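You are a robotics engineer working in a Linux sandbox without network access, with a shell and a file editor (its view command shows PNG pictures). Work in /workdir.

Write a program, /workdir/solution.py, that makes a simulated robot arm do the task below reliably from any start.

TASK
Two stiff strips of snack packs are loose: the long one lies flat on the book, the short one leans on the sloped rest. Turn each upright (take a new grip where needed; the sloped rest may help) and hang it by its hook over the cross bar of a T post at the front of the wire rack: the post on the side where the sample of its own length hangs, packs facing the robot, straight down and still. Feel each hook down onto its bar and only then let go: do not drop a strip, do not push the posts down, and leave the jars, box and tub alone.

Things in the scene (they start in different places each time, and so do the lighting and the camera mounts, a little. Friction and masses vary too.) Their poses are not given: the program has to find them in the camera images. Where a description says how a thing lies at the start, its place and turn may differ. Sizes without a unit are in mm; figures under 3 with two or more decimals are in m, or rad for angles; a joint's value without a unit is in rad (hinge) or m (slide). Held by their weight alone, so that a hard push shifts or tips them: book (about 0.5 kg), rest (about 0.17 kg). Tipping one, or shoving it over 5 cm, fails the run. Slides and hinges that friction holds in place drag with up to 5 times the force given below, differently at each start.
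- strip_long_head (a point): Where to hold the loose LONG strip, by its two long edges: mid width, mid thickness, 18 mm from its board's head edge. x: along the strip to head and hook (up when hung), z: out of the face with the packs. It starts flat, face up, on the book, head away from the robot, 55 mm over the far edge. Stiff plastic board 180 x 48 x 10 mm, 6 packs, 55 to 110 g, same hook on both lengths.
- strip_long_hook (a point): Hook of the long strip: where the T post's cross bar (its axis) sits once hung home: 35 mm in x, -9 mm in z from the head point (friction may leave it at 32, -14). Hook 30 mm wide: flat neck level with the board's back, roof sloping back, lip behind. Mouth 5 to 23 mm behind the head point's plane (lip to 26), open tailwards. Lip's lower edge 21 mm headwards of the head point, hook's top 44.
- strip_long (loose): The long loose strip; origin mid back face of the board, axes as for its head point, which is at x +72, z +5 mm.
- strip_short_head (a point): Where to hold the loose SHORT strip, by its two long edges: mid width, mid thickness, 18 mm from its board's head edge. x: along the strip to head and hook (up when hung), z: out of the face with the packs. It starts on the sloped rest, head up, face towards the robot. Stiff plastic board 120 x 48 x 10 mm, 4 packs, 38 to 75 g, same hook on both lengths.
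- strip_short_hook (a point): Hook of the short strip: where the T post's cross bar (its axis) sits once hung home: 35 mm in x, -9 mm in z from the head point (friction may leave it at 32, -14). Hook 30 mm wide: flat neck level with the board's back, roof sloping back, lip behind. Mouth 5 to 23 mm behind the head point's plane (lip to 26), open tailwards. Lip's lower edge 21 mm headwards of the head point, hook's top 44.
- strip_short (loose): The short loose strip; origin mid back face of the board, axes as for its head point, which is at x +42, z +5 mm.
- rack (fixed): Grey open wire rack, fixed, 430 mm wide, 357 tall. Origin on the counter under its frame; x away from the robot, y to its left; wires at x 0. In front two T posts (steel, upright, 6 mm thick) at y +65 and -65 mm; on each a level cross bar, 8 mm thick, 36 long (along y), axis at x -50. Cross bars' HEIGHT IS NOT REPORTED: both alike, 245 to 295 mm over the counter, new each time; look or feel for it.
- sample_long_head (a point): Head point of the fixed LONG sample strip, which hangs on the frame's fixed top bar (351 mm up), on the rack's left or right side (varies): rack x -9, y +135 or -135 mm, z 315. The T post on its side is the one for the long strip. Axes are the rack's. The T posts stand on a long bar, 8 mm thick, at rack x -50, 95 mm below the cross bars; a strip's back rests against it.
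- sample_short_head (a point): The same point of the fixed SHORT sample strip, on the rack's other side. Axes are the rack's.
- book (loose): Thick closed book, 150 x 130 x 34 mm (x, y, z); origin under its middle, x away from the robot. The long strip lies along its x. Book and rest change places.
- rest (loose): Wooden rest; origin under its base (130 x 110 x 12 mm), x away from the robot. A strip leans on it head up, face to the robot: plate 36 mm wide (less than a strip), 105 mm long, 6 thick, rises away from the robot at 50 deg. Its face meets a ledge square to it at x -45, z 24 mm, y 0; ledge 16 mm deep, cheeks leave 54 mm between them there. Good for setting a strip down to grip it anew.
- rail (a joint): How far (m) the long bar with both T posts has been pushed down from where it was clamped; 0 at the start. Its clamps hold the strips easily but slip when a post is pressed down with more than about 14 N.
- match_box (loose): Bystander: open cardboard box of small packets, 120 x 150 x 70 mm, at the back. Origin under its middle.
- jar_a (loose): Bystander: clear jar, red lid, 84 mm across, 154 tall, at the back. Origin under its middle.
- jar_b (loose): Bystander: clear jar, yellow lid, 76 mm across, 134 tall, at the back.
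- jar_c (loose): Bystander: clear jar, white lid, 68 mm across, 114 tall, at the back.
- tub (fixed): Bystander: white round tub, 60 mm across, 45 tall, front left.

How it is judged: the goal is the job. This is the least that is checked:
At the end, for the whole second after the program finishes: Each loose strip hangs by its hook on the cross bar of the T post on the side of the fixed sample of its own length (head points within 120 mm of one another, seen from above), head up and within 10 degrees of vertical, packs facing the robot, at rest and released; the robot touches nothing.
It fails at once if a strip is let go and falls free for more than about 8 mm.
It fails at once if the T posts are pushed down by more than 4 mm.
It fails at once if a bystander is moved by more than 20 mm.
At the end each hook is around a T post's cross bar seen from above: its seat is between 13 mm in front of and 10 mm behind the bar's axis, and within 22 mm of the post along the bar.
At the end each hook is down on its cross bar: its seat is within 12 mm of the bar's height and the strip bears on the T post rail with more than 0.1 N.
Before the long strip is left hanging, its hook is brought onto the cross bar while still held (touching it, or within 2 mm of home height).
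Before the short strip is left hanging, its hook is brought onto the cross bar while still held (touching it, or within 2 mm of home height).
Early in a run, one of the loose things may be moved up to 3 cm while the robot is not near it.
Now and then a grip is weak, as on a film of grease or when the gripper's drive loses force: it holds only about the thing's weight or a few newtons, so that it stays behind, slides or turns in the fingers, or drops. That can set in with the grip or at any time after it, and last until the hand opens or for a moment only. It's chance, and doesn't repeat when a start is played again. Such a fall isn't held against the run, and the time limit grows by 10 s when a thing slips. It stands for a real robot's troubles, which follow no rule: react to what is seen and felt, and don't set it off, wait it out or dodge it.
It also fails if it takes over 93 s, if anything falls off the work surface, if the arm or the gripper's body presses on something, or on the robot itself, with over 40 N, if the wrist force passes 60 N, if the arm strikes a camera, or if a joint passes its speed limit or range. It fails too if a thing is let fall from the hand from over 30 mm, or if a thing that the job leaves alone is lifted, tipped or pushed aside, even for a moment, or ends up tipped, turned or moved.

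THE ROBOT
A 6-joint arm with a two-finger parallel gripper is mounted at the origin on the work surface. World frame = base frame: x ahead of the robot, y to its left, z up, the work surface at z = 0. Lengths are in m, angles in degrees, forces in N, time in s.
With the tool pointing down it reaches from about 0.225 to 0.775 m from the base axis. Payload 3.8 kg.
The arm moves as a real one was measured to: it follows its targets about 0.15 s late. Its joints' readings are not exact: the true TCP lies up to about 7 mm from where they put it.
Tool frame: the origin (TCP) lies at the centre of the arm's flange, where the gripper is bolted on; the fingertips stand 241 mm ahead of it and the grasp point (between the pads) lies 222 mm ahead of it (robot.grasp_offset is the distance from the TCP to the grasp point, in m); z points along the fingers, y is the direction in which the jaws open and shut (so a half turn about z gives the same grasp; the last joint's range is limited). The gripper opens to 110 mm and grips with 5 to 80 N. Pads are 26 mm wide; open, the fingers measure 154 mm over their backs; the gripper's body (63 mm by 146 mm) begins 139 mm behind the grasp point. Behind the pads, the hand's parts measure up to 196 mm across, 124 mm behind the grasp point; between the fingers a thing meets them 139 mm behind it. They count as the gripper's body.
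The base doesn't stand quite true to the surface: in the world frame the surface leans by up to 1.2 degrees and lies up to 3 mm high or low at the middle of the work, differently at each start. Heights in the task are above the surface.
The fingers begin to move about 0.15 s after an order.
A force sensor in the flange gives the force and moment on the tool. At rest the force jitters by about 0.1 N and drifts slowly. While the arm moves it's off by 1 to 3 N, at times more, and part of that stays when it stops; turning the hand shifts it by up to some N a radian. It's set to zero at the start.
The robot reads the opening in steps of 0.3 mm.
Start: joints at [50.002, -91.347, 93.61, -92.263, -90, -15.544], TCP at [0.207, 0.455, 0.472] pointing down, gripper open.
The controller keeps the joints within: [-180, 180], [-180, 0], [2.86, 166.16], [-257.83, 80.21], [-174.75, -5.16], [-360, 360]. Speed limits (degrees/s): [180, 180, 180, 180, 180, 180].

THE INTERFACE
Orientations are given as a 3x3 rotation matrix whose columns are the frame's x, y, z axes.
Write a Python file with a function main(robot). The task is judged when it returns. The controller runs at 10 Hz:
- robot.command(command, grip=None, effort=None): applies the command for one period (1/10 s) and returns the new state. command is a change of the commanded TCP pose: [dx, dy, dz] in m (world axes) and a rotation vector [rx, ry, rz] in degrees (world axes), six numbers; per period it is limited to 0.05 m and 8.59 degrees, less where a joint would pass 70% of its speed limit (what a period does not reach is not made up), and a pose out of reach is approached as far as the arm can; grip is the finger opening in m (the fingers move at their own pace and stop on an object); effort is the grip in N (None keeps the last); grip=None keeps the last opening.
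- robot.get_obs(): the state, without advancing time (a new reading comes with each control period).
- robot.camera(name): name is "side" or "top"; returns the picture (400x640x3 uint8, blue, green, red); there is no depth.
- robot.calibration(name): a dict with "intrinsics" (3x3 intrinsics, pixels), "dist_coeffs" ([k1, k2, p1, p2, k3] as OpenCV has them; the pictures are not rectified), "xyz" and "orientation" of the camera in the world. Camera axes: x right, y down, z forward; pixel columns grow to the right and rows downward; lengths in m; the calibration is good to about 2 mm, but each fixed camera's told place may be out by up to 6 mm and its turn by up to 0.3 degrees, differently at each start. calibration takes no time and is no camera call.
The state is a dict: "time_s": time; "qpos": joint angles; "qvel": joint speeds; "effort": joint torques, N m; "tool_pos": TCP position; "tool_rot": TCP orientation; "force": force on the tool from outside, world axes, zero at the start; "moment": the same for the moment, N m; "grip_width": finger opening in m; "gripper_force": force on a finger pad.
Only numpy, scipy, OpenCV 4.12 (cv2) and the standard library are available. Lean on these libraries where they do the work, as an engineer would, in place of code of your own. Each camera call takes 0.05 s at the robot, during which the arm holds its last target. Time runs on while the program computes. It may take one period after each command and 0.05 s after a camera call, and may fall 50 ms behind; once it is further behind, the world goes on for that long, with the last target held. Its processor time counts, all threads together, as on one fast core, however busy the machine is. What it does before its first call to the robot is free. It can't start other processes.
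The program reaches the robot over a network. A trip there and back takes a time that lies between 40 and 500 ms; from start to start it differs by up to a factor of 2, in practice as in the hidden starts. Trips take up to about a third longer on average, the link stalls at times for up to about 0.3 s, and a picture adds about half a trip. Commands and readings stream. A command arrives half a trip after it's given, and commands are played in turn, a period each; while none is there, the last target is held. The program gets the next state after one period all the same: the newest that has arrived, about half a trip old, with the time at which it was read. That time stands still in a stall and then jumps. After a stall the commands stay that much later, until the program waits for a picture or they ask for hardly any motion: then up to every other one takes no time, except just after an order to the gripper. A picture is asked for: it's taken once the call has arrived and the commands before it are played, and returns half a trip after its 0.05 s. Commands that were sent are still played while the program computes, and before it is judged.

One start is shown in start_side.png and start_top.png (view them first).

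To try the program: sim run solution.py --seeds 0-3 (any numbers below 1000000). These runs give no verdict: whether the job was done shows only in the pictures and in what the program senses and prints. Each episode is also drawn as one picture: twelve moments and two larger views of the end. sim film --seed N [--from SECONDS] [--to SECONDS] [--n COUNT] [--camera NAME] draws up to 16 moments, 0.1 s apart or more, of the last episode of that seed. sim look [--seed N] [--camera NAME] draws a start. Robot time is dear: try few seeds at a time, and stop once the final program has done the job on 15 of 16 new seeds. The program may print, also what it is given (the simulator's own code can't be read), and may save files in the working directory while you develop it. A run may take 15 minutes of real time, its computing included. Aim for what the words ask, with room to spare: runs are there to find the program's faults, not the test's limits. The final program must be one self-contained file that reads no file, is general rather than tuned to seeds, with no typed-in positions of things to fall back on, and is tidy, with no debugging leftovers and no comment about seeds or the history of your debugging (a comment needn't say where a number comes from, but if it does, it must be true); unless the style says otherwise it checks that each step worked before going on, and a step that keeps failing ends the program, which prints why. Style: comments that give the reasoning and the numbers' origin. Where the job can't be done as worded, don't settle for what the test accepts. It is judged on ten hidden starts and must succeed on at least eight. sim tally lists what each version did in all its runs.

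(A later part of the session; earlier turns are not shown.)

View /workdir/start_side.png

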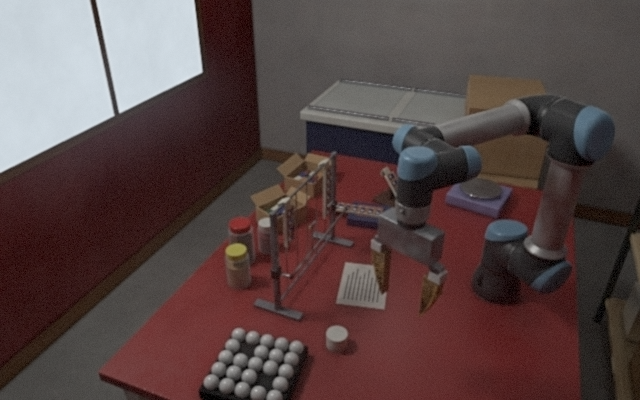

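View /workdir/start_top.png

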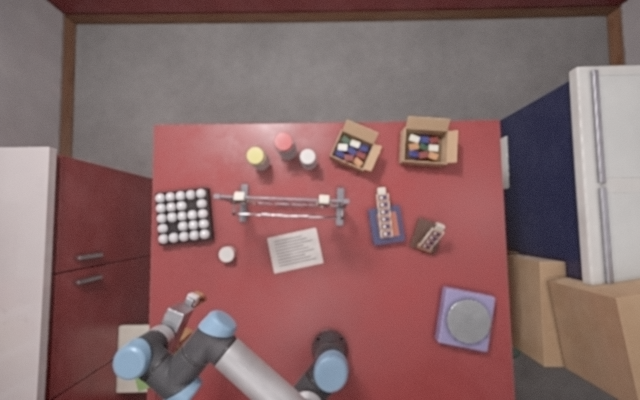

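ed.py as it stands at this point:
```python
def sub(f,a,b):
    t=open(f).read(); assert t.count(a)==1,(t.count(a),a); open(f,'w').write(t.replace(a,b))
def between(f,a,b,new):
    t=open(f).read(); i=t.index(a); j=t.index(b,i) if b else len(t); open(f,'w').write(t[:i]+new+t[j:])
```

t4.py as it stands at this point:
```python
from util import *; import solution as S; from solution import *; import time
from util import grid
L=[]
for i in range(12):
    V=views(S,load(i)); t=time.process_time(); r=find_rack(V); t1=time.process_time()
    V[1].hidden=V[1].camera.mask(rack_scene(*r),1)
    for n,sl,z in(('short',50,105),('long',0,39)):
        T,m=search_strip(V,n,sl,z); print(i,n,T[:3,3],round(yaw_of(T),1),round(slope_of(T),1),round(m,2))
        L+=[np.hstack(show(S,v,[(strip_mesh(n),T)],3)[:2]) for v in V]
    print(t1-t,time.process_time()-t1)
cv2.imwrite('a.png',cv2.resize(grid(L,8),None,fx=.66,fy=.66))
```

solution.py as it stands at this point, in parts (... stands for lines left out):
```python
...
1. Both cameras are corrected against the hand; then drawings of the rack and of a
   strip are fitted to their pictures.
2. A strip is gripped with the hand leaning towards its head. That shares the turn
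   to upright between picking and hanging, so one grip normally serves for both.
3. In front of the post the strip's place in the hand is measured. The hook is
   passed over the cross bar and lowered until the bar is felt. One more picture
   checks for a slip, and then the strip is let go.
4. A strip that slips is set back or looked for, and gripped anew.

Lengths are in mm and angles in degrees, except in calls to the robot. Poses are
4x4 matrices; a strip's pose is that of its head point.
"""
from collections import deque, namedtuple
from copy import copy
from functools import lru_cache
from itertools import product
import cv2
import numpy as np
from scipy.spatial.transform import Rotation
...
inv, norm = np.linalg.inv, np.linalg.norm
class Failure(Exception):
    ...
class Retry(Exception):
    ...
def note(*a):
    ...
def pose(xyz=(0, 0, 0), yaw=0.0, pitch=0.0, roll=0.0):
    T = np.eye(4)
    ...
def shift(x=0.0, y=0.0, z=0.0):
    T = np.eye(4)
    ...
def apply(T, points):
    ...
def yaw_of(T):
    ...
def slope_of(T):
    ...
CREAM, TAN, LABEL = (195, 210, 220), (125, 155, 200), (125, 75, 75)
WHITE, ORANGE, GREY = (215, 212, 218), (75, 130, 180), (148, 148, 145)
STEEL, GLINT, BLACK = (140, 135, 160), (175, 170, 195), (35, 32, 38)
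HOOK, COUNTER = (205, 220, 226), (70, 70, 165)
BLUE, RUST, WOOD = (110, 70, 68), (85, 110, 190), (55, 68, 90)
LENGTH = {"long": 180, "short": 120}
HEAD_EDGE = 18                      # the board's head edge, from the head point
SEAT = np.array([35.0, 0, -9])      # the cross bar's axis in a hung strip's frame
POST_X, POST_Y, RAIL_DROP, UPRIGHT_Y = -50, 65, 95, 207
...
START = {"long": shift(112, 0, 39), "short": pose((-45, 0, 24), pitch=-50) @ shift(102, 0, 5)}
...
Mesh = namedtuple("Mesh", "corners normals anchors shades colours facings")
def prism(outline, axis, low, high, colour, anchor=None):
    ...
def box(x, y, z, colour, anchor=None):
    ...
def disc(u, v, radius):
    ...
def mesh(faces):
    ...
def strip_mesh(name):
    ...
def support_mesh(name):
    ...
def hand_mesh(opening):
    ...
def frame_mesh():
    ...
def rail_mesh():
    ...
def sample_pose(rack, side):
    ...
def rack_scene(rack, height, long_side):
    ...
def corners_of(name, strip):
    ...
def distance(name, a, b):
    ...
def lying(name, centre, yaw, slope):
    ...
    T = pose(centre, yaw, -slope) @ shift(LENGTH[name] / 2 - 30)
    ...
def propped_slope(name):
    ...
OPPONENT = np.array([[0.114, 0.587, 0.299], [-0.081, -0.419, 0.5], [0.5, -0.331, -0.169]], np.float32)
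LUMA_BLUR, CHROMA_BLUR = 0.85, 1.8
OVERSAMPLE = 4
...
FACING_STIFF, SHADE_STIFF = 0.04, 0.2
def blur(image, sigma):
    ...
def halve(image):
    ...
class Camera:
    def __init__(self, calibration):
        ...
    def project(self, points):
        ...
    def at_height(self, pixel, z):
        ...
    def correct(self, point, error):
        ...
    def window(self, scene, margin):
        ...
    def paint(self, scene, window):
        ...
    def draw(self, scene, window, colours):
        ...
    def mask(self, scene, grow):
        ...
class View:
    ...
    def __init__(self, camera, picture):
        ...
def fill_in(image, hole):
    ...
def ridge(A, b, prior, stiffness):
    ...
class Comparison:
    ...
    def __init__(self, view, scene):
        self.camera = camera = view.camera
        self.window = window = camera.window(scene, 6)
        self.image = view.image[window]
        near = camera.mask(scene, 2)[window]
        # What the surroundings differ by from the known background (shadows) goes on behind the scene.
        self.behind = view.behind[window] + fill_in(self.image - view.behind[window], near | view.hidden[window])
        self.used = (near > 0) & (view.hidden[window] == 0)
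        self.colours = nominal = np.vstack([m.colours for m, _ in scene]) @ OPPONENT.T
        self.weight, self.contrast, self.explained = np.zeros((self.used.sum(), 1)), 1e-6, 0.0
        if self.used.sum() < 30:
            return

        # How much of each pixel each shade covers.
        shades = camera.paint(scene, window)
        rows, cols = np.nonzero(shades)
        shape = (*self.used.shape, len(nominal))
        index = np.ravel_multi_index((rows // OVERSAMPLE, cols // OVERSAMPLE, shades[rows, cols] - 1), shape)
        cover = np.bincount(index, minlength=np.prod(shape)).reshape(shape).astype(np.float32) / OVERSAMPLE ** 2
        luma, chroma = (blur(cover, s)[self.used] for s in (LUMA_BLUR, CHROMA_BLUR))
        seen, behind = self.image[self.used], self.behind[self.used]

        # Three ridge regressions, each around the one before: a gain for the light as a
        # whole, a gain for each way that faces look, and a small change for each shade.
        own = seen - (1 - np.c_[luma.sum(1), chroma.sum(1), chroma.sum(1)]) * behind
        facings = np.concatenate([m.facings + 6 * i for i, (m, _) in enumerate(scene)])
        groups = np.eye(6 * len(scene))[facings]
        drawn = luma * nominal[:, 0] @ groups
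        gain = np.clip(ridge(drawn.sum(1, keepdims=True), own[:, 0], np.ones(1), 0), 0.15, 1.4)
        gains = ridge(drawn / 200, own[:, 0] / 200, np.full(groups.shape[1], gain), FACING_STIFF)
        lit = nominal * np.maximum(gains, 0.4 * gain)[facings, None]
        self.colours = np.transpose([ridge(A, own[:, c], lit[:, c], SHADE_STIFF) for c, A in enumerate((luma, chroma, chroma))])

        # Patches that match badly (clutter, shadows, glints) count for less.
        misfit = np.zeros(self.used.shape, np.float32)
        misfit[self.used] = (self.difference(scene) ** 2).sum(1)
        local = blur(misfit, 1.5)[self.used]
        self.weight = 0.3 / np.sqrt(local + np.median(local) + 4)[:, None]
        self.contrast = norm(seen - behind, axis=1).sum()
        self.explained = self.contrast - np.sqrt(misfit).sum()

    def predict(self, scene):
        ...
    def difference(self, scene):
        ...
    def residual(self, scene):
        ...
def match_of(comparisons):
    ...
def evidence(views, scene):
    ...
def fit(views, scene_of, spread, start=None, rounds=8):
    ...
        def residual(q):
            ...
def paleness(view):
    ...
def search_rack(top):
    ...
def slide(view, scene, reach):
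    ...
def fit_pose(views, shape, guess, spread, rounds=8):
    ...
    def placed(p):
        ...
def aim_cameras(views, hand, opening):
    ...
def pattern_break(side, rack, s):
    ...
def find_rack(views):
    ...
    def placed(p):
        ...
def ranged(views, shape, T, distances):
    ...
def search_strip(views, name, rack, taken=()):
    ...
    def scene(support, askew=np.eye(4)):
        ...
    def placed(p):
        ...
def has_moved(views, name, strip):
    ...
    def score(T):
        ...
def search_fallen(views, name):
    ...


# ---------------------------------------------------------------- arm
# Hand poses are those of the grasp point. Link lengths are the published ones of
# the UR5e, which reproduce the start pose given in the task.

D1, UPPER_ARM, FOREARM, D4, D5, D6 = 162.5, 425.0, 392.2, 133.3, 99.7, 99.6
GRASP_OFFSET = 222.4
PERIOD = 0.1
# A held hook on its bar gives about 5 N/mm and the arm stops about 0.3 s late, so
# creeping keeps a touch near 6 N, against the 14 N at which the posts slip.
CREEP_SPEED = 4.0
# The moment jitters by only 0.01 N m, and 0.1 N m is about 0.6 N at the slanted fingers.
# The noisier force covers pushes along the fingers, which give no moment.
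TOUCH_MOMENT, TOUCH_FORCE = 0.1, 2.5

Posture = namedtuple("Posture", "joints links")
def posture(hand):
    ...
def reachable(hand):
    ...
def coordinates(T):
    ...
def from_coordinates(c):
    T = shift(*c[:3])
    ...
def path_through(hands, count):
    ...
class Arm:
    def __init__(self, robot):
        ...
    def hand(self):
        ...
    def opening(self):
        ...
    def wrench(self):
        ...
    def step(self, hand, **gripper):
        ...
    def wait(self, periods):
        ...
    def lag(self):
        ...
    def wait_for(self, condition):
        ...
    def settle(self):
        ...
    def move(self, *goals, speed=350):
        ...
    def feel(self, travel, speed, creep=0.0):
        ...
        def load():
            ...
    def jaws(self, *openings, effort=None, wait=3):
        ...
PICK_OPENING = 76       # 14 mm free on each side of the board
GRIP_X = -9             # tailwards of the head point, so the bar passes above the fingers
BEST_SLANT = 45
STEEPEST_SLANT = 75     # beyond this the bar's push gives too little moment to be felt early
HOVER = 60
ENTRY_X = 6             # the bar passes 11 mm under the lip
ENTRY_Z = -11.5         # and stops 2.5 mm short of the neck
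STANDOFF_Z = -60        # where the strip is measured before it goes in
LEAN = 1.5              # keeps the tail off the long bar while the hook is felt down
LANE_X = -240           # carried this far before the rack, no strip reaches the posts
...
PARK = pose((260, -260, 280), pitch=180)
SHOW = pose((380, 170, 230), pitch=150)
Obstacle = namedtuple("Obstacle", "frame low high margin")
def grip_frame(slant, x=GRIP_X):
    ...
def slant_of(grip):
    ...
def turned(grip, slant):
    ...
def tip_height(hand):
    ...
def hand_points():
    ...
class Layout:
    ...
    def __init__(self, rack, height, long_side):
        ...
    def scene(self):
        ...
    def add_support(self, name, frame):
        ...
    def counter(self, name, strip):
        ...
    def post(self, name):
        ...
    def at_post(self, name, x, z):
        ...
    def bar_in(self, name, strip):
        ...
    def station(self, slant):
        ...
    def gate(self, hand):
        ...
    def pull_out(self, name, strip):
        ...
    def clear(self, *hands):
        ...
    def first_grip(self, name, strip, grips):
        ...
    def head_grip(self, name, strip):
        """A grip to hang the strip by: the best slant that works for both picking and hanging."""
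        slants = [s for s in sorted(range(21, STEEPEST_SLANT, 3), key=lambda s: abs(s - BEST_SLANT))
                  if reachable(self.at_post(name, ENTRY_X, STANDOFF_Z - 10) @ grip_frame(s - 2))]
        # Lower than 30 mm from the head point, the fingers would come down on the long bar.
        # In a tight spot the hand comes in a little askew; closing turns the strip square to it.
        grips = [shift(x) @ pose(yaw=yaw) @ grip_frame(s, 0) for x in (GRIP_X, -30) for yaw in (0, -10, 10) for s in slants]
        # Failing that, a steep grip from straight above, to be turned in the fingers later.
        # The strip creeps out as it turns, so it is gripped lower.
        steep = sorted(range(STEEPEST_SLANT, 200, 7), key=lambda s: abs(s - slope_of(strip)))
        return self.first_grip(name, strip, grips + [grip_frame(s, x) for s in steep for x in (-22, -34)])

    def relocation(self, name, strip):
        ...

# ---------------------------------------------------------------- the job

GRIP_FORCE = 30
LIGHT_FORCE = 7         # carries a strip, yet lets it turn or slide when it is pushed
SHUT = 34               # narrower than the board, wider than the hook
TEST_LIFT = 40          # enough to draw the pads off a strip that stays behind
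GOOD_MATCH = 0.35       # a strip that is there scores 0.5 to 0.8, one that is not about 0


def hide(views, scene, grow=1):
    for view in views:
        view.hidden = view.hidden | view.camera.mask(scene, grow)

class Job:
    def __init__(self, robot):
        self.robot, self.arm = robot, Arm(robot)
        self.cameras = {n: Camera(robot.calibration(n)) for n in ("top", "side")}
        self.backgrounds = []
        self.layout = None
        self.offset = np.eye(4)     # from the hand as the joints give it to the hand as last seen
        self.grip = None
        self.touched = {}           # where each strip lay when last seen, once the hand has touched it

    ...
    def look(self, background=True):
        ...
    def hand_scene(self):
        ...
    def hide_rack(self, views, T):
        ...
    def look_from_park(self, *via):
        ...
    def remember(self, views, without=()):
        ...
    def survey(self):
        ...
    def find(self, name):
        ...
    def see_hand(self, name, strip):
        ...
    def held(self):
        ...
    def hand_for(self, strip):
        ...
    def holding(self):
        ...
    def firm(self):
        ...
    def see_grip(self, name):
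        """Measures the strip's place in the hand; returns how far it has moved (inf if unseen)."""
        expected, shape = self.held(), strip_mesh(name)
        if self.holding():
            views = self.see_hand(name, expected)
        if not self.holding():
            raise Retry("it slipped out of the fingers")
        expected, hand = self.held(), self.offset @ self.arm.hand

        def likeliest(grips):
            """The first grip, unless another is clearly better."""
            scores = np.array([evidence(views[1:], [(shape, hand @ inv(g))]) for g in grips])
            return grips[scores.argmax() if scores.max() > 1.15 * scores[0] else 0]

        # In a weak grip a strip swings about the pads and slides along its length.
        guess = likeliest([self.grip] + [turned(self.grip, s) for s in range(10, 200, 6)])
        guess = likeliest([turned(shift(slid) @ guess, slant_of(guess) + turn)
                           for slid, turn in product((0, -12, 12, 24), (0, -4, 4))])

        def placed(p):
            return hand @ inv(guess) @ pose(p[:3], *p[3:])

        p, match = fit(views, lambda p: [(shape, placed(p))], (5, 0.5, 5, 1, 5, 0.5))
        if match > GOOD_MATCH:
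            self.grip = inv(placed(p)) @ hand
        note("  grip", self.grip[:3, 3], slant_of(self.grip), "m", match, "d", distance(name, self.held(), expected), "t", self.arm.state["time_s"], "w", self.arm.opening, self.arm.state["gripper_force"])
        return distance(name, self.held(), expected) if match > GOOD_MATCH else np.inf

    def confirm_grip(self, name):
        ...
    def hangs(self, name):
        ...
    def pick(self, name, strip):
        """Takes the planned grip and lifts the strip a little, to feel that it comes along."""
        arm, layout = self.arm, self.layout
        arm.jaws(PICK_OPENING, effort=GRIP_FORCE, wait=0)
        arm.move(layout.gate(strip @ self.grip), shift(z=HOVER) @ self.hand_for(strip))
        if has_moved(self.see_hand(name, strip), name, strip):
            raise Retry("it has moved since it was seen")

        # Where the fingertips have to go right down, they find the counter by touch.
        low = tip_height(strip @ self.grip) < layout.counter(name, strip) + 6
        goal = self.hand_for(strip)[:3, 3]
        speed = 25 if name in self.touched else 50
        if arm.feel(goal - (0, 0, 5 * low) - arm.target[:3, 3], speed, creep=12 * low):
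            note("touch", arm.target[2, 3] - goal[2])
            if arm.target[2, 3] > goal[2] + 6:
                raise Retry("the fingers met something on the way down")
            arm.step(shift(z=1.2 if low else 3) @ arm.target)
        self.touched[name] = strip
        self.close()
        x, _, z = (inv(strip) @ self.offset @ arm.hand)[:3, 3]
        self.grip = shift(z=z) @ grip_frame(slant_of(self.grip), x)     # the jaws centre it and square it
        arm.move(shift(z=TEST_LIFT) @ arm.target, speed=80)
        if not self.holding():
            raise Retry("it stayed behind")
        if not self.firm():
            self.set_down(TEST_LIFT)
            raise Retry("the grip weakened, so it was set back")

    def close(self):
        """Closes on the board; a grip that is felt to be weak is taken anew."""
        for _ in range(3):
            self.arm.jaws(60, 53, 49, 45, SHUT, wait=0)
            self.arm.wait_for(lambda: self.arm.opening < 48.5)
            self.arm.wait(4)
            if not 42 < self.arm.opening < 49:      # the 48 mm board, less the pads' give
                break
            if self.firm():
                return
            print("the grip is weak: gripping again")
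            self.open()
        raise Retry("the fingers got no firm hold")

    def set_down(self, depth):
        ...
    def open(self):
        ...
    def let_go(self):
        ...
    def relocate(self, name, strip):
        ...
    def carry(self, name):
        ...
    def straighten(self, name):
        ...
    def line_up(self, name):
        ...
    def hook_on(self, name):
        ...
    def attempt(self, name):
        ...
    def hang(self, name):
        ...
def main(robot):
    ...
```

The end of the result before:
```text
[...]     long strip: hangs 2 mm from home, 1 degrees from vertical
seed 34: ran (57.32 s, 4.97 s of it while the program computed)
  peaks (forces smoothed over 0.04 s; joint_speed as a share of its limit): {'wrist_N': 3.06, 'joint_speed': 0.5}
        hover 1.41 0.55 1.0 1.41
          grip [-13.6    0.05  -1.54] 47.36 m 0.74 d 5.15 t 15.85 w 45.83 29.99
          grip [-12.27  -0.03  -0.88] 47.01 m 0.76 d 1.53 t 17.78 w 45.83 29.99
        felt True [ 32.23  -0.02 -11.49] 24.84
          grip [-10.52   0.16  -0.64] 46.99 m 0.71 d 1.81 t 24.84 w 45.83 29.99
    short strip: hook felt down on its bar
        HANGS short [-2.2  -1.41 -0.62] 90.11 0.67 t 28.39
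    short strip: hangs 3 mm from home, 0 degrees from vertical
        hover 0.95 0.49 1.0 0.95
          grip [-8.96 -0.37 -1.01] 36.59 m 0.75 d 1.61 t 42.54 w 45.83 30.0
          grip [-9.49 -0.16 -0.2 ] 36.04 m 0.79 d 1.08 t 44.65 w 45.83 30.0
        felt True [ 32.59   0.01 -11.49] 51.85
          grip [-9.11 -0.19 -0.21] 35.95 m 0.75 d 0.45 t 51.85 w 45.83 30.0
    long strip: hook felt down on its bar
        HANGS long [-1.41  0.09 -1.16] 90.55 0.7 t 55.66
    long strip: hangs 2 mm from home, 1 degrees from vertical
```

```bash
cd /workdir; python3 - <<'E'
from ed import *
f='src/e_plan.py'
between(f,"        # In a tight spot","        # Failing that",'''        # Close beside the rack the hand may have to come in a little askew.
        grips = [pose((x, 0, 0), yaw) @ grip_frame(s, 0)
                 for x, yaw, s in product((GRIP_X, -30), (0, -6, 6, -11, 11), slants)]
''')
f='src/f_task.py'
between(f,"        x, _, z = (inv(strip)","        arm.move(shift(z=TEST_LIFT)",'''        # The jaws centre the strip, and take out about half of any skew.
        x, _, z = (inv(strip) @ self.offset @ arm.hand)[:3, 3]
        self.grip = pose((x, 0, z), yaw_of(self.grip) / 2) @ grip_frame(slant_of(self.grip), 0)
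''')
sub(f,"(5, 0.5, 5, 1, 5, 0.5)","(5, 0.5, 5, 1.5, 5, 0.5)")
sub(f,"self.arm.opening < 48.5)","self.arm.opening < 48.5 or self.firm())")
sub(f,"< 49:      # the 48 mm board, less the pads' give","< 52:      # the 48 mm board; the pads give, skew adds")
between(f,"        if has_moved(","            raise Retry(\"it has moved",'''        views = self.see_hand(name, strip)
        confirmed = self.doubted is not None and distance(name, strip, self.doubted) < 5
        if not confirmed and has_moved(views, name, strip):
            self.doubted = strip
''')
sub(f,"        self.grip = None\n","        self.grip = None\n        self.doubted = None         # a pose that looked wrong past the hand; a clear view overrules that\n")
sub(f,"# a strip that is there scores 0.5 to 0.8, one that is not about 0","# a strip in its place scores 0.45 to 0.9, an empty place 0.2 or less")
sub('src/d_arm.py',"keeps a touch near 6 N","keeps a touch under 7 N")
sub('src/d_arm.py',"GRASP_OFFSET = 222.4","GRASP_OFFSET = 222.4     # robot.grasp_offset")
sub('src/0_doc.py',"4. A strip that slips is set back or looked for, and gripped anew.","4. A weak grip is taken anew, a strip that has swung in the fingers is turned back\n   against the rack's long bar, and one that has fallen is looked for and picked up.")
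E
cat > final.py <<'E'
import re,glob
t=''.join(open(f).read() for f in sorted(glob.glob('src/*.py')))
t=re.sub(r'def note\(\*a\):\n.*\n.*\n\n\n','',t); t=re.sub(r'(?m)^ *note\(.*\n','',t)
open('solution.py','w').write(t)
E
python3 final.py; python3 -c "import solution"; python3 -m pyflakes solution.py 2>&1 | head; grep -n -E "note|seed" solution.py; awk 'length>120{print FNR": "length}' solution.py; for f in $(grep -oP '(?<=def )\w+' solution.py); do [ $(grep -cw $f solution.py) -lt 2 ] && echo unused $f; done; sed -n '1,/planning$/p' solution.py
```

```text
351: 128
651: 125
unused main
"""Hangs two strips of snack packs on the T posts of a wire rack.

1. Both cameras are corrected against the hand; then drawings of the rack and of a
   strip are fitted to their pictures.
2. A strip is gripped with the hand leaning towards its head. That shares the turn
   to upright between picking and hanging, so one grip normally serves for both.
3. In front of the post the strip's place in the hand is measured. The hook is
   passed over the cross bar and lowered until the bar is felt. One more picture
   checks for a slip, and then the strip is let go.
4. A weak grip is taken anew, a strip that has swung in the fingers is turned back
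   against the rack's long bar, and one that has fallen is looked for and picked up.

Lengths are in mm and angles in degrees, except in calls to the robot. Poses are
4x4 matrices; a strip's pose is that of its head point.
"""
from collections import deque, namedtuple
from copy import copy
from functools import lru_cache
from itertools import product

import cv2
import numpy as np
from scipy.spatial.transform import Rotation

cv2.setNumThreads(1)
inv, norm = np.linalg.inv, np.linalg.norm


class Failure(Exception):
    """A step that cannot be made to work; ends the program."""


class Retry(Exception):
    """A step that went wrong and left the hand empty, so that the strip can be tried again."""


def pose(xyz=(0, 0, 0), yaw=0.0, pitch=0.0, roll=0.0):
    T = np.eye(4)
    T[:3, :3] = Rotation.from_euler("ZYX", [yaw, pitch, roll], degrees=True).as_matrix()
    T[:3, 3] = xyz
    return T


def shift(x=0.0, y=0.0, z=0.0):
    T = np.eye(4)
    T[:3, 3] = x, y, z
    return T


def apply(T, points):
    return np.asarray(points, float) @ T[:3, :3].T + T[:3, 3]


def yaw_of(T):
    """Heading of a frame, read from its y axis, so that it holds at any pitch."""
    return np.degrees(np.arctan2(-T[0, 1], T[1, 1]))


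def slope_of(T):
    """A strip's slope: 0 flat and face up, 90 head up, 180 face down."""
    return (np.degrees(np.arctan2(T[2, 0], T[2, 2])) + 90) % 360 - 90


# ---------------------------------------------------------------- shapes
# Sizes that the task does not give, and the colours (blue, green, red, in good
# light), were read off camera pictures.

CREAM, TAN, LABEL = (195, 210, 220), (125, 155, 200), (125, 75, 75)
WHITE, ORANGE, GREY = (215, 212, 218), (75, 130, 180), (148, 148, 145)
STEEL, GLINT, BLACK = (140, 135, 160), (175, 170, 195), (35, 32, 38)
HOOK, COUNTER = (205, 220, 226), (70, 70, 165)
BLUE, RUST, WOOD = (110, 70, 68), (85, 110, 190), (55, 68, 90)
LENGTH = {"long": 180, "short": 120}
HEAD_EDGE = 18                      # the board's head edge, from the head point
SEAT = np.array([35.0, 0, -9])      # the cross bar's axis in a hung strip's frame
POST_X, POST_Y, RAIL_DROP, UPRIGHT_Y = -50, 65, 95, 207
# How each strip starts on its support: flat on the book, and leaning on the rest.
START = {"long": shift(112, 0, 39), "short": pose((-45, 0, 24), pitch=-50) @ shift(102, 0, 5)}

# Faces are painted from far to near by the anchor of the piece they belong to.
Mesh = namedtuple("Mesh", "corners normals anchors shades colours facings")


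def prism(outline, axis, low, high, colour, anchor=None):
    """Faces of a convex outline drawn out along an axis; the first is the high end."""
    a, b = (np.insert(np.array(outline, float), axis, v, axis=1) for v in (low, high))
    centre = (a + b).mean(0) / 2
    faces = []
    for f in [b, a] + [np.array([a[i - 1], a[i], b[i], b[i - 1]]) for i in range(len(a))]:
        n = np.cross(f[1] - f[0], f[2] - f[0])
        n *= np.sign(n @ (f[0] - centre)) / norm(n)
        padded = f[np.minimum(np.arange(8), len(f) - 1)]
        faces.append((padded, n, centre if anchor is None else anchor, colour))
    return faces


def box(x, y, z, colour, anchor=None):
    return prism([(x[0], y[0]), (x[1], y[0]), (x[1], y[1]), (x[0], y[1])], 2, *z, colour, anchor)


def disc(u, v, radius):
    angles = np.radians(np.arange(22.5, 360, 45))
    return np.c_[u + radius * np.cos(angles), v + radius * np.sin(angles)]


def mesh(faces):
    """Faces of one colour that look the same way share a shade, which the fit adapts."""
    corners, normals, anchors, colours = (np.array(v, float) for v in zip(*faces))
    facing = np.c_[normals, -normals].argmax(1)
    kinds, shades = np.unique(np.c_[colours, facing], axis=0, return_inverse=True)
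    return Mesh(corners, normals, anchors, shades.ravel(), kinds[:, :3], kinds[:, 3].astype(int))


@lru_cache
def strip_mesh(name):
    """A strip in the frame of its head point."""
    tail, head = HEAD_EDGE - LENGTH[name], (0, 0, 0)
    faces = box((tail, HEAD_EDGE), (-24, 24), (-5, 5), CREAM, head)
    faces += box((tail, HEAD_EDGE), (-20, 20), (4, 5), TAN, head)[:1]
    faces += prism([(-20, -2), (20, -2), (20, 6), (-20, 6)], 0, 0, HEAD_EDGE, TAN, head)[:1]
    for x in range(tail + 15, HEAD_EDGE, 30):
        faces += box((x - 8, x + 8), (-16, 16), (5, 7), LABEL, head)[:1]
        faces += prism(disc(x, 5, 7), 2, 5, 7.3, WHITE, head)[:1]
    faces += box((HEAD_EDGE, 44), (-15, 15), (-5, -2), HOOK, (10, 0, 0))
    faces += prism([(44, -4), (41, -4), (31, -23), (33, -26)], 1, -15, 15, HOOK, (12, 0, -2))
    faces += box((21, 33), (-15, 15), (-26, -23), HOOK, (10, 0, -4))
    return mesh(faces)


@lru_cache
def support_mesh(name):
    """The book or the rest; anchored far down, so as to be painted before its strip."""
    under = (0, 0, -500)
    if name == "long":
        return mesh(box((-75, 75), (-65, 65), (0, 34), BLUE, under)
                    + box((-45, 45), (-39, 39), (33, 34), RUST, under)[:1])
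    return mesh(box((-65, 65), (-55, 55), (0, 12), WOOD, under)
                + prism([(-45, 24), (22, 104), (27, 100), (-40, 20)], 1, -18, 18, WOOD, under))


@lru_cache
def hand_mesh(opening):
    """Fingers and their white mounts, in the frame of the grasp point."""
    outline = np.array([(0, 18.6), (1, 18.6), (21, -20), (29, -40), (35, -62), (39, -102), (0, -102)])
    faces, half = [], opening / 2
    for s in (1, -1):
        faces += prism((outline + (half, 0)) * (s, 1), 0, -13, 13, ORANGE, (0, s * 150, 0))
        faces += box((-15, 15), (s * (half + 10), s * (half + 43)), (-126, -102), WHITE, (0, s * 150, -20))
    return mesh(faces + box((-25, 25), (-73, 73), (-212, -139), GREY, (0, 0, -400)))


@lru_cache
def frame_mesh():
    faces = prism(disc(0, 28, 3.5), 1, -UPRIGHT_Y, UPRIGHT_Y, STEEL)
    faces += prism(disc(0, 351, 5), 1, -UPRIGHT_Y, UPRIGHT_Y, GREY, (0, -170, 150))
    for y in (UPRIGHT_Y, -UPRIGHT_Y):
        faces += box((-79, 79), (y - 14.5, y + 14.5), (0, 8), GREY)
        faces += box((-7, 7), (y - 7, y + 7), (8, 357), GREY, (0, y, 100))
    return mesh(faces)


@lru_cache
def rail_mesh():
    """Long bar, clamps and T posts; z is 0 at the cross bars."""
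    z = -RAIL_DROP
    faces = prism(disc(POST_X, z, 4), 1, -UPRIGHT_Y, UPRIGHT_Y, STEEL)
    for post, end in ((POST_Y, UPRIGHT_Y), (-POST_Y, -UPRIGHT_Y)):
        faces += prism(disc(POST_X, post, 3), 2, z, 0, STEEL)
        faces += prism(disc(POST_X, 0, 4), 1, post - 18, post + 18, STEEL)
        faces += prism(disc(end, z, 4), 0, POST_X, -11, GLINT)
        faces += box((-11, 11), (end - 11, end + 11), (z - 15, z + 15), BLACK)
        faces += box((POST_X - 4, POST_X + 4), (end - 4, end + 4), (z - 4, z + 4), BLACK, (POST_X, end, -50))
    return mesh(faces)


def sample_pose(rack, side):
    return rack @ pose((-9, 135 * side, 315), pitch=-90)


def rack_scene(rack, height, long_side):
    scene = [(frame_mesh(), rack), (rail_mesh(), rack @ shift(z=height))]
    for name, s in (("long", long_side), ("short", -long_side)):
        scene.append((strip_mesh(name), sample_pose(rack, s)))
    return scene


def corners_of(name, strip):
    return apply(strip, strip_mesh(name).corners.reshape(-1, 3))


def distance(name, a, b):
    """How far apart two poses put the middle of a strip's head or tail, whichever is more."""
    ends = [(0, 0, 0), (HEAD_EDGE - LENGTH[name], 0, 0)]
    return norm(apply(a, ends) - apply(b, ends), axis=1).max()


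def lying(name, centre, yaw, slope):
    """A strip whose middle is above `centre` and whose lowest point is level with it."""
    T = pose(centre, yaw, -slope) @ shift(LENGTH[name] / 2 - 30)
    return shift(z=centre[2] - corners_of(name, T)[:, 2].min()) @ T


def propped_slope(name):
    """Face up on the counter a strip rests on its tail and its lip, 21 mm behind its back."""
    return np.degrees(np.arctan2(21, LENGTH[name] + 3))


# ---------------------------------------------------------------- vision
# A pixel covers 3 to 4 mm, so single features are too coarse. Instead a scene (a
# list of meshes with their poses) is drawn and moved until it matches the pictures.

# Brightness and two colour differences; the cameras blur the latter more.
OPPONENT = np.array([[0.114, 0.587, 0.299], [-0.081, -0.419, 0.5], [0.5, -0.331, -0.169]], np.float32)
LUMA_BLUR, CHROMA_BLUR = 0.85, 1.8
OVERSAMPLE = 4
# Light varies freely from face to face; colours on one face keep most of their pattern.
FACING_STIFF, SHADE_STIFF = 0.04, 0.2


def blur(image, sigma):
    return cv2.GaussianBlur(image, (0, 0), sigma)


def halve(image):
    return cv2.resize(image, None, fx=0.5, fy=0.5, interpolation=cv2.INTER_AREA)


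class Camera:
    def __init__(self, calibration):
        self.K, self.k1 = calibration["intrinsics"], calibration["dist_coeffs"][0]
        self.distortion = calibration["dist_coeffs"]
        self.xyz, self.R = calibration["xyz"] * 1000, calibration["orientation"]

    def project(self, points):
        # Written out, since cv2.projectPoints also works out a Jacobian and is too slow here.
        q = (points - self.xyz) @ self.R
        u = q[..., :2] / q[..., 2:]
        u = u * (1 + self.k1 * (u * u).sum(-1, keepdims=True))
        return u * np.diag(self.K)[:2] + self.K[:2, 2]

    def at_height(self, pixel, z):
        u = cv2.undistortPoints(np.array([[pixel]], float), self.K, self.distortion)
        ray = self.R @ np.append(u, 1)
        return self.xyz + ray * (z - self.xyz[2]) / ray[2]

    def correct(self, point, error):
        """Takes out an error seen at a point. The told place and turn are about equally
        doubtful at this distance, so each gets half."""
        ray = point - self.xyz
        self.xyz = self.xyz - error / 2
        self.R = Rotation.from_rotvec(np.cross(error, ray) / (2 * ray @ ray)).as_matrix() @ self.R

    def window(self, scene, margin):
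        """The pixel slices (rows, columns) that hold a scene."""
        px = np.vstack([self.project(apply(T, m.corners.reshape(-1, 3))) for m, T in scene])
        low = np.clip(px.min(0) - margin, 0, (632, 392)).astype(int)
        high = np.clip(px.max(0) + margin, low + 8, (640, 400)).astype(int)
        return slice(low[1], high[1]), slice(low[0], high[0])

    def paint(self, scene, window):
        """An oversampled map of the scene's shade numbers; 0 is the background."""
        rows, cols = window
        faces, first = [], 1
        for m, T in scene:
            eye = (self.xyz - T[:3, 3]) @ T[:3, :3]
            seen = ((eye - m.corners[:, 0]) * m.normals).sum(1) > 0
            px = self.project(apply(T, m.corners[seen])) - (cols.start, rows.start)
            px = np.rint(((px + 0.5) * OVERSAMPLE - 0.5) * 16).astype(np.int32)
            faces += zip(-norm(eye - m.anchors[seen], axis=1), px, m.shades[seen] + first)
            first += len(m.colours)
        size = np.array([rows.stop - rows.start, cols.stop - cols.start])
        shades = np.zeros(size * OVERSAMPLE, np.uint8)
        for _, px, shade in sorted(faces, key=lambda f: f[0]):
            cv2.fillConvexPoly(shades, px, int(shade), shift=4)
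        return shades

    def draw(self, scene, window, colours):
        """The scene's colours times its coverage, and the coverage as a fourth channel."""
        table = np.zeros((1, 256, 4), np.float32)
        table[0, 1:len(colours) + 1] = np.c_[colours, np.full(len(colours), 255)]
        zero = np.array([0, 128, 128, 0], np.float32)
        fine = cv2.LUT(cv2.merge([self.paint(scene, window)] * 4), np.clip(table + zero, 0, 255).astype(np.uint8))
        return halve(halve(fine)) - zero

    def mask(self, scene, grow):
        mask = np.zeros((400, 640), np.uint8)
        if scene:
            window = self.window(scene, 1)
            fine = cv2.compare(self.paint(scene, window), 0, cv2.CMP_GT)
            mask[window] = halve(halve(fine)) > 0
        return cv2.dilate(mask, cv2.getStructuringElement(cv2.MORPH_ELLIPSE, (2 * grow + 1,) * 2))


class View:
    """A picture, what is known to be behind the things in it, and what hides them."""

    def __init__(self, camera, picture):
        self.camera, self.picture = camera, picture
        self.image = cv2.transform(picture.astype(np.float32), OPPONENT)
        self.behind = np.zeros_like(self.image)
        self.hidden = np.zeros(picture.shape[:2], np.uint8)


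def fill_in(image, hole):
    """The image with the hole filled from its surroundings, near ones first."""
    known = (hole == 0).astype(np.float32)[..., None]
    sums = np.dstack([image * known, known])
    sums = blur(sums, 1.5) + 0.01 * blur(sums, 5) + 1e-6 * (sums.mean((0, 1)) + 1e-6)
    return np.where(known > 0, image, sums[..., :3] / sums[..., 3:])


def ridge(A, b, prior, stiffness):
    """Least squares held towards a prior, in proportion to each column's area in pixels."""
    return prior + np.linalg.solve(A.T @ A + np.diag(1 + stiffness * A.sum(0)), A.T @ (b - A @ prior))


class Comparison:
    """Compares one view with scenes close to a given one, in colours adapted to the light."""

    def __init__(self, view, scene):
        self.camera = camera = view.camera
        self.window = window = camera.window(scene, 6)
        self.image = view.image[window]
        near = camera.mask(scene, 2)[window]
        # What the surroundings differ by from the known background (shadows) goes on behind the scene.
        self.behind = view.behind[window] + fill_in(self.image - view.behind[window], near | view.hidden[window])
        self.used = (near > 0) & (view.hidden[window] == 0)
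        self.colours = nominal = np.vstack([m.colours for m, _ in scene]) @ OPPONENT.T
        self.weight, self.contrast, self.explained = np.zeros((self.used.sum(), 1)), 1e-6, 0.0
        if self.used.sum() < 30:
            return

        # How much of each pixel each shade covers.
        shades = camera.paint(scene, window)
        rows, cols = np.nonzero(shades)
        shape = (*self.used.shape, len(nominal))
        index = np.ravel_multi_index((rows // OVERSAMPLE, cols // OVERSAMPLE, shades[rows, cols] - 1), shape)
        cover = np.bincount(index, minlength=np.prod(shape)).reshape(shape).astype(np.float32) / OVERSAMPLE ** 2
        luma, chroma = (blur(cover, s)[self.used] for s in (LUMA_BLUR, CHROMA_BLUR))
        seen, behind = self.image[self.used], self.behind[self.used]
< truncated lines 344-468 >
...s:
        camera = view.camera
        guesses = [shift(*camera.R[:, :2] @ d) @ hand for d in product((-8, 0, 8), repeat=2)]
        guess = max(guesses, key=lambda T: evidence([view], [(shape, T)]))
        seen, match = fit_pose([view], shape, guess, (4, 4, 4))
        error, ray = seen[:3, 3] - hand[:3, 3], apply(hand, (0, 0, -90)) - camera.xyz
        error -= ray * (error @ ray) / (ray @ ray)
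        if match < 0.3:
            raise Failure("a camera does not show the hand where it should be")
        camera.correct(hand[:3, 3], error)


def pattern_break(side, rack, s):
    """How unlike a sample's third and fourth pack the 60 mm below them look.

    A long sample goes on there with two more packs; a short one has ended.
    """
    across = [(y, 6) for y in range(-16, 25, 4)] + [(24, z) for z in (3, 1, -1)]
    upper = np.array([(x, y, z) for x in range(-94, -46, 2) for y, z in across])
    image = blur(side.picture.astype(np.float32), 0.6)
    a, b = (cv2.remap(image, side.camera.project(apply(sample_pose(rack, s), p))[None].astype(np.float32),
                      None, cv2.INTER_LINEAR)[0] for p in (upper, upper - (60, 0, 0)))
    _, green, red = np.log(a.mean(0) / b.mean(0))
    likeness = np.corrcoef((a - a.mean(0)).ravel(), (b - b.mean(0)).ravel())[0, 1]
    # Brightness, hue and pattern together, as a jar or glare can mimic any one of them.
    return np.abs(a - b).mean() / a.mean() + abs(green - red) + 0.3 * (1 - likeness)


def find_rack(views):
    """The rack's pose, the cross bars' height and the long sample's side (+1 left, -1 right)."""
    top, side = views
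    rough = search_rack(top)
    rack, _ = fit_pose([top], frame_mesh(), rough, (8, 8, 1, 2), rounds=3)
    seen, _ = fit_pose([side], frame_mesh(), rack, (8, 1, 8), rounds=4)
    heights = np.arange(245, 296, 10)
    height = max(heights, key=lambda h: evidence([side], rack_scene(seen, h, 1)[:2]))
    left, right = (pattern_break(side, seen, s) for s in (1, -1))
    long_side = 1 if left < right else -1

    def placed(p):
        return rack @ pose(p[:3], *p[3:6]), height + p[6], long_side

    # Both cameras measure x; what they still disagree by is put down to the side one.
    side.camera.correct(rack[:3, 3], np.array([seen[0, 3] - rack[0, 3], 0, 0]))
    start = [0, 0, seen[2, 3] - rack[2, 3], 0, 0, 0, 0]
    p, match = fit(views, lambda p: rack_scene(*placed(p)), (10, 10, 8, 2, 0.7, 0.7, 10), start, rounds=6)
    if match < 0.3:
        raise Failure("the rack was not found")
    return placed(p)


def ranged(views, shape, T, distances):
    """Moves a pose along the top camera's ray to where the side view shows the thing."""
    top, side = views
    ray = top.camera.xyz - T[:3, 3]
    return max((shift(*ray * d / norm(ray)) @ T for d in distances), key=lambda G: evidence([side], [(shape, G)]))


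def search_strip(views, name, rack, taken=()):
    """Poses of a strip and of the support it starts on, away from the places taken, and their match."""
    top = views[0]

    def scene(support, askew=np.eye(4)):
        return [(support_mesh(name), support), (strip_mesh(name), support @ START[name] @ askew)]

    # The arm's reach is searched in tiles, within which perspective changes little.
    found = []
    for x, y, yaw in product((380, 580), range(-500, 501, 200), range(-32, 33, 8)):
        T = pose((x, y, -apply(inv(rack), (x, y, 0))[2]), yaw)
        score, pixels = slide(top, scene(T), 30)
        T[:3, 3] = top.camera.at_height(top.camera.project(T[:3, 3]) + pixels, T[2, 3])
        if all(norm((T - other)[:2, 3]) > 100 for other in taken):
            found.append((score, T))

    # The places that score well are fitted as one piece, which the large support keeps from
    # slipping by a pack. At the best of them the strip is then freed.
    least, fits = max(f[0] for f in found) - 0.15, []
    found = [f for f in found if f[0] > least]
    while found and len(fits) < 3:
        score, T = max(found, key=lambda f: f[0])
        found = [f for f in found if norm((f[1] - T)[:3, 3]) > 60]
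        p, match = fit(views, lambda p: scene(T @ pose(p[:3], p[3])), (8, 8, 6, 6), rounds=5)
        fits.append((score * match, T @ pose(p[:3], p[3])))
    _, rough = max(fits, key=lambda f: f[0])
    freedom = (8, 8, 5) if name == "long" else (0.5, 2, 2)

    def placed(p):
        return scene(rough @ pose(p[:3], *p[3:6]), pose((*p[6:8], 0), p[8]))

    # The long strip may have been shifted on the book.
    shifts = product(range(-30, 31, 10), repeat=2) if name == "long" else [(0, 0)]
    start = max((np.r_[np.zeros(6), s, 0] for s in shifts), key=lambda p: match_of([Comparison(top, placed(p))]))
    p, match = fit(views, placed, (5, 5, 5, 4, 0.7, 0.7, *freedom), start, rounds=6)
    (_, support), (_, strip) = placed(p)
    return strip, support, match


def has_moved(views, name, strip):
    """Whether a strip has left its pose. It is also sought all around, since
    shifted by one pack (30 mm) it still matches its old pose fairly well."""
    shape = strip_mesh(name)

    def score(T):
        return evidence(views, [(shape, T)])

    around = [shift(*apply(pose(yaw=yaw_of(strip)), (x, y, 0))) @ strip
              for x, y in product(range(-30, 31, 10), range(-24, 25, 12))]
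    (near, match), (other, _) = (fit_pose(views, shape, T, (6, 6, 0.5, 3), rounds=5)
                                 for T in (strip, max(around, key=score)))
    now = other if score(other) > 1.1 * score(near) else near
    return match < GOOD_MATCH or distance(name, now, strip) > 7


def search_fallen(views, name):
    """Pose and match of a strip that lies anyhow, where the top picture has changed."""
    top, shape = views[0], strip_mesh(name)
    gain = np.median(top.image[..., 0] / (top.behind[..., 0] + 1e-3))
    changed = (norm(blur(top.image - gain * top.behind, 1), axis=2) > 9) & (top.hidden == 0)
    changed = cv2.morphologyEx(changed.astype(np.uint8), cv2.MORPH_CLOSE, np.ones((3, 3)))
    changed = cv2.morphologyEx(changed & (paleness(top) > 0.6), cv2.MORPH_OPEN, np.ones((3, 3)))
    _, _, stats, centres = cv2.connectedComponentsWithStats(changed)
    areas = stats[1:, cv2.CC_STAT_AREA]
    guesses = []
    for i in np.argsort(-areas)[:2]:
        if areas[i] < max(40, areas.max() / 3):
            break
        for yaw, slope in product(range(0, 360, 15), (propped_slope(name), 35, 65, 115, 145, 180)):
            middle = LENGTH[name] / 2 * np.sin(np.radians(slope)) + 10
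            x, y, _ = top.camera.at_height(centres[i + 1], middle)
            guesses.append(lying(name, (x, y, 0), yaw, slope))
    if not guesses:
        return np.eye(4), 0.0
    guesses.sort(key=lambda T: -evidence([top], [(shape, T)]))
    fits = []
    for T in guesses[:6]:
        T, _ = fit_pose([top], shape, T, (10, 10, 1, 10), rounds=3)
        T = ranged(views, shape, T, range(-14, 36, 7))       # it may lie on something
        fits.append(fit_pose(views, shape, T, (10, 10, 10, 10, 10, 5), rounds=4)[0])
    best = max(fits, key=lambda T: evidence(views, [(shape, T)]))
    return fit_pose(views, shape, best, (10, 10, 10, 10, 10, 5))


# ---------------------------------------------------------------- arm
# Hand poses are those of the grasp point. Link lengths are the published ones of
# the UR5e, which reproduce the start pose given in the task.

D1, UPPER_ARM, FOREARM, D4, D5, D6 = 162.5, 425.0, 392.2, 133.3, 99.7, 99.6
GRASP_OFFSET = 222.4     # robot.grasp_offset
PERIOD = 0.1
# A held hook on its bar gives about 5 N/mm and the arm stops about 0.3 s late, so
# creeping keeps a touch under 7 N, against the 14 N at which the posts slip.
CREEP_SPEED = 4.0
# The moment jitters by only 0.01 N m, and 0.1 N m is about 0.6 N at the slanted fingers.
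# The noisier force covers pushes along the fingers, which give no moment.
TOUCH_MOMENT, TOUCH_FORCE = 0.1, 2.5

Posture = namedtuple("Posture", "joints links")


def posture(hand):
    """Joint angles and links (end, end, radius) for a hand pose; None if out of reach."""
    z = hand[:3, 2]
    wrist = hand[:3, 3] - (GRASP_OFFSET + D6) * z
    if norm(wrist[:2]) < D4 + 30:       # any closer, and the base joint whips round
        return None
    q1 = np.arctan2(wrist[1], wrist[0]) - np.arcsin(D4 / norm(wrist[:2]))
    out, left, up = np.array([[np.cos(q1), np.sin(q1), 0], [-np.sin(q1), np.cos(q1), 0], [0, 0, 1]])
    axis5 = np.cross(z, left) / norm(np.cross(z, left))
    forearm_end = wrist - D4 * left - D5 * axis5
    u, v = forearm_end @ out, forearm_end[2] - D1
    cos3 = (u * u + v * v - UPPER_ARM ** 2 - FOREARM ** 2) / (2 * UPPER_ARM * FOREARM)
    if abs(cos3) >= 1:
        return None
    q3 = np.arccos(cos3)
    q2 = -np.arctan2(v, u) - np.arctan2(FOREARM * np.sin(q3), UPPER_ARM + FOREARM * cos3)
    q4 = -np.pi / 2 - np.arctan2(axis5[2], axis5 @ out) - q2 - q3
    q5, q6 = -np.arccos(z @ left), np.arctan2(axis5 @ hand[:3, 1], -axis5 @ hand[:3, 0])
    elbow = D1 * up + UPPER_ARM * (np.cos(q2) * out - np.sin(q2) * up)
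    links = [(D1 * up + 138 * left, elbow + 138 * left, 75), (elbow, forearm_end, 60),
             (forearm_end, wrist - D5 * axis5, 60), (wrist - D5 * axis5, wrist, 60), (wrist, wrist + D6 * z, 45)]
    return Posture(np.degrees([q1, q2, q3, q4, q5, q6]), links)


def reachable(hand):
    """Within the joint ranges with some to spare, the elbow neither stretched nor folded."""
    p = posture(hand)
    return p is not None and np.all((p.joints[:5] > (-170, -170, 18, -250, -155)) & (p.joints[:5] < (170, -8, 160, 70, -25)))


def coordinates(T):
    """x, y, z, yaw, roll, pitch, in an order of turns that holds at any pitch."""
    yaw, roll, pitch = Rotation.from_matrix(T[:3, :3]).as_euler("ZXY", degrees=True)
    return np.r_[T[:3, 3], yaw, roll, pitch % 360]


def from_coordinates(c):
    T = shift(*c[:3])
    T[:3, :3] = Rotation.from_euler("ZXY", c[3:], degrees=True).as_matrix()
    return T


def path_through(hands, count):
    """Coordinates of `count` poses on each straight leg between hand poses."""
    corners = [coordinates(T) for T in hands]
    return np.vstack([np.linspace(a, b, count) for a, b in zip(corners, corners[1:])])


class Arm:
    def __init__(self, robot):
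        self.robot = robot
        self.state = robot.get_obs()
        self.target = self.hand

    @property
    def hand(self):
        T = shift(*self.state["tool_pos"] * 1000)
        T[:3, :3] = self.state["tool_rot"]
        return T @ shift(z=GRASP_OFFSET)

    @property
    def opening(self):
        return self.state["grip_width"] * 1000

    @property
    def wrench(self):
        return np.r_[self.state["force"], self.state["moment"]]

    def step(self, hand, **gripper):
        move = apply(hand, (0, 0, -GRASP_OFFSET)) - apply(self.target, (0, 0, -GRASP_OFFSET))
        turn = Rotation.from_matrix(hand[:3, :3] @ self.target[:3, :3].T).as_rotvec(degrees=True)
        self.state = self.robot.command(np.r_[move / 1000, turn], **gripper)
        self.target = hand

    def wait(self, periods):
        for _ in range(periods):
            self.step(self.target)

    def lag(self):
        return norm((self.target - self.hand)[:3, 3])

    def wait_for(self, condition):
        """Waits up to 1.5 s, well beyond the arm's lag and a stall of the link."""
        for _ in range(15):
            if condition():
                return True
            self.wait(1)
        return False

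    def settle(self):
        if not self.wait_for(lambda: self.lag() < 0.3 and np.abs(self.state["qvel"]).max() < 1):
            self.target = self.hand     # the controller cut a step short

    def move(self, *goals, speed=350):
        """Moves through the goals with rounded corners, well within the controller's step limits."""
        path = path_through((self.target, *goals), 12)
        hands = [from_coordinates(c) for c in path]
        postures = [posture(T) for T in hands]
        if None in postures:
            raise Failure("a move would leave the arm's reach")
        joints = np.unwrap([p.joints for p in postures], period=360, axis=0)
        flange = [apply(T, (0, 0, -GRASP_OFFSET)) for T in hands]
        spans = np.max([norm(np.diff(path[:, :3], axis=0), axis=1) / speed,
                        norm(np.diff(flange, axis=0), axis=1) / 400,
                        norm(np.diff(path[:, 3:], axis=0), axis=1) / 72,
                        np.abs(np.diff(joints, axis=0)).max(1) / 95], axis=0)
        times = np.r_[0, np.cumsum(spans + 1e-9)]
        ticks = np.linspace(0, times[-1], int(np.ceil(times[-1] / PERIOD)) + 1)
        steps = np.diff([np.interp(ticks, times, c) for c in path.T])
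        smooth = np.array([np.convolve(s, np.array([1, 2, 2, 1]) / 6) for s in steps]).T
        for c in path[0] + np.cumsum(smooth, axis=0):
            self.step(from_coordinates(c))
        self.settle()

    def feel(self, travel, speed, creep=0.0):
        """Moves by `travel`, the last `creep` mm slowly, and stops at a touch; says whether it did.

        The sensor's zero wanders, whereas a touch is a step, so readings are compared with
        the median of the last second. The target leads the last reading by no more than
        half a second's travel, which bounds the overshoot when the link stalls.
        """
        start, length = self.target, norm(travel)
        direction, done, last_touch = np.asarray(travel) / length, 0.0, -np.inf
        free = deque([self.wrench], maxlen=10)
        self.wait(1)
        free.append(self.wrench)

        def load():
            change = self.wrench - np.median(free, axis=0)
            return max(-change[:3] @ direction / TOUCH_FORCE, norm(change[3:]) / TOUCH_MOMENT)

        for _ in range(int(3 * (length / speed + creep / CREEP_SPEED) / PERIOD) + 20):
            slow = done >= length - creep
            pace, end = (CREEP_SPEED, length) if slow else (speed, length - creep)
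            if load() > (1 if slow and self.lag() < 3 else 2):      # the sensor is noisier at speed
                done = (self.hand - start)[:3, 3] @ direction
                self.step(shift(*direction * done) @ start)
                self.wait(4)
                # A real touch is still there at rest, or comes again at the same place.
                if load() > 0.8 or done - last_touch < 1.5:
                    return True
                last_touch = done
                continue
            free.append(self.wrench)
            if done == length and self.lag() < 0.3:
                break
            if self.lag() < 0.4 * pace:
                done = min(end, done + pace * PERIOD)
            self.step(shift(*direction * done) @ start)
        return False

    def jaws(self, *openings, effort=None, wait=3):
        """Steps the fingers through the openings, one a period, so that they move gently."""
        for opening in openings:
            self.step(self.target, grip=opening / 1000, effort=effort)
        self.wait(wait)


# ---------------------------------------------------------------- planning
```

```bash
cd /workdir; python3 - <<'E'
from ed import *
sub('src/c_vision.py',"SHADE_STIFF) for c, A in enumerate((luma, chroma, chroma))])","SHADE_STIFF)\n                                     for c, A in enumerate((luma, chroma, chroma))])")
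sub('src/d_arm.py',"    return p is not None and np.all((p.joints[:5] > (-170, -170, 18, -250, -155)) & (p.joints[:5] < (170, -8, 160, 70, -25)))","    low, high = (-170, -170, 18, -250, -155), (170, -8, 160, 70, -25)\n    return p is not None and np.all((p.joints[:5] > low) & (p.joints[:5] < high))")
sub('src/d_arm.py',"keeps a touch under 7 N, against","keeps a touch to about half")
between('src/c_vision.py',"        if scene:\n","        return cv2.dilate","        window = self.window(scene, 1)\n        mask[window] = halve(halve(cv2.compare(self.paint(scene, window), 0, cv2.CMP_GT))) > 0\n")
sub('src/c_vision.py',"also works out a Jacobian and is too slow here","would also work out a Jacobian on every call")
E
python3 final.py; python3 - <<'E'
from solution import *
for x,y,yaw,h in product((548,670),(150,265),(-8,8),(240,295)):
    L=Layout(pose((x,y,-5),yaw),h,-1); ok=[]
    for s in range(21,48,3):
        if not reachable(L.at_post('long',ENTRY_X,STANDOFF_Z-10)@grip_frame(s-2)): continue
        g=grip_frame(s); H=L.at_post('long',43,-11)@g; b=shift(z=20)@H@shift(z=-35)
        P=[L.gate(pose((500,-400,0),-15,200)),L.station(s),L.at_post('long',6,-60)@g,H,b,L.gate(b),PARK]
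        ok.append(s if all(posture(from_coordinates(c)) is not None for c in path_through(P,12)) else -s)
    if ok[0]!=21 or min(ok)<0: print(x,y,yaw,h,ok)
E
sim run solution.py --seeds 100-107 | tee fin1
```

```text
548 150 -8 240 [27, 30, 33, 36, 39, 42, 45]
548 150 8 240 [33, 36, 39, 42, 45]
548 150 8 295 [33, 36, 39, 42, 45]
548 265 8 240 [24, 27, 30, 33, 36, 39, 42, 45]
seed 100: ran (58.54 s, 4.96 s of it while the program computed)
  peaks (forces smoothed over 0.04 s; joint_speed as a share of its limit): {'wrist_N': 2.45, 'joint_speed': 0.52}
  printed:
    cross bars 284 mm up, long sample on the right
    the grip is weak: gripping again
    short strip: hook felt down on its bar
    short strip: hangs 2 mm from home, 1 degrees from vertical
    long strip: hook felt down on its bar
    long strip: hangs 2 mm from home, 1 degrees from vertical
seed 101: ran (57.43 s, 4.85 s of it while the program computed)
  peaks (forces smoothed over 0.04 s; joint_speed as a share of its limit): {'wrist_N': 7.06, 'joint_speed': 0.52}
  printed:
    cross bars 283 mm up, long sample on the right
    short strip: hook felt down on its bar
    short strip: hangs 4 mm from home, 2 degrees from vertical
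    long strip: hook felt down on its bar
    long strip: hangs 4 mm from home, 2 degrees from vertical
seed 102: ran (57.32 s, 4.78 s of it while the program computed)
  peaks (forces smoothed over 0.04 s; joint_speed as a share of its limit): {'wrist_N': 3.0, 'joint_speed': 0.51}
  printed:
    cross bars 291 mm up, long sample on the left
    short strip: hook felt down on its bar
    short strip: hangs 1 mm from home, 1 degrees from vertical
    long strip: hook felt down on its bar
    long strip: hangs 0 mm from home, 0 degrees from vertical
seed 103: ran (58.64 s, 4.88 s of it while the program computed)
  peaks (forces smoothed over 0.04 s; joint_speed as a share of its limit): {'wrist_N': 3.32, 'joint_speed': 0.51}
  printed:
    cross bars 259 mm up, long sample on the left
    short strip: hook felt down on its bar
    short strip: hangs 1 mm from home, 1 degrees from vertical
    long strip: hook felt down on its bar
    long strip: hangs 1 mm from home, 0 degrees from vertical
seed 104: ran (55.48 s, 4.64 s of it while the program computed)
  peaks (forces smoothed over 0.04 s; joint_speed as a share of its limit): {'wrist_N': 2.42, 'joint_speed': 0.51}
  printed:
    cross bars 281 mm up, long sample on the left
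    short strip: hook felt down on its bar
    short strip: hangs 2 mm from home, 1 degrees from vertical
    long strip: hook felt down on its bar
    long strip: hangs 2 mm from home, 1 degrees from vertical
seed 105: ran (55.94 s, 4.96 s of it while the program computed)
  peaks (forces smoothed over 0.04 s; joint_speed as a share of its limit): {'wrist_N': 3.76, 'joint_speed': 0.5}
  printed:
    cross bars 289 mm up, long sample on the left
    short strip: hook felt down on its bar
    short strip: hangs 1 mm from home, 1 degrees from vertical
    long strip: hook felt down on its bar
    long strip: hangs 1 mm from home, 0 degrees from vertical
seed 106: ran (59.41 s, 4.81 s of it while the program computed)
  peaks (forces smoothed over 0.04 s; joint_speed as a share of its limit): {'wrist_N': 2.81, 'joint_speed': 0.52}
  printed:
    cross bars 259 mm up, long sample on the right
    short strip: hook felt down on its bar
    short strip: hangs 1 mm from home, 1 degrees from vertical
    the grip is weak: gripping again
    long strip: hook felt down on its bar
    long strip: hangs 1 mm from home, 1 degrees from vertical
seed 107: ran (55.29 s, 4.73 s of it while the program computed)
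  peaks (forces smoothed over 0.04 s; joint_speed as a share of its limit): {'wrist_N': 2.9, 'joint_speed': 0.52}
  printed:
    cross bars 263 mm up, long sample on the right
    short strip: hook felt down on its bar
    short strip: hangs 1 mm from home, 1 degrees from vertical
    long strip: hook felt down on its bar
    long strip: hangs 2 mm from home, 1 degrees from vertical
seed 100 drawn, picture: /workdir/pics/film_72_100.png
seed 101 drawn, picture: /workdir/pics/film_72_101.png
seed 102 drawn, picture: /workdir/pics/film_72_102.png
seed 103 drawn, picture: /workdir/pics/film_72_103.png
seed 104 drawn, picture: /workdir/pics/film_72_104.png
seed 105 drawn, picture: /workdir/pics/film_72_105.png
seed 106 drawn, picture: /workdir/pics/film_72_106.png
seed 107 drawn, picture: /workdir/pics/film_72_107.png
8 run
```

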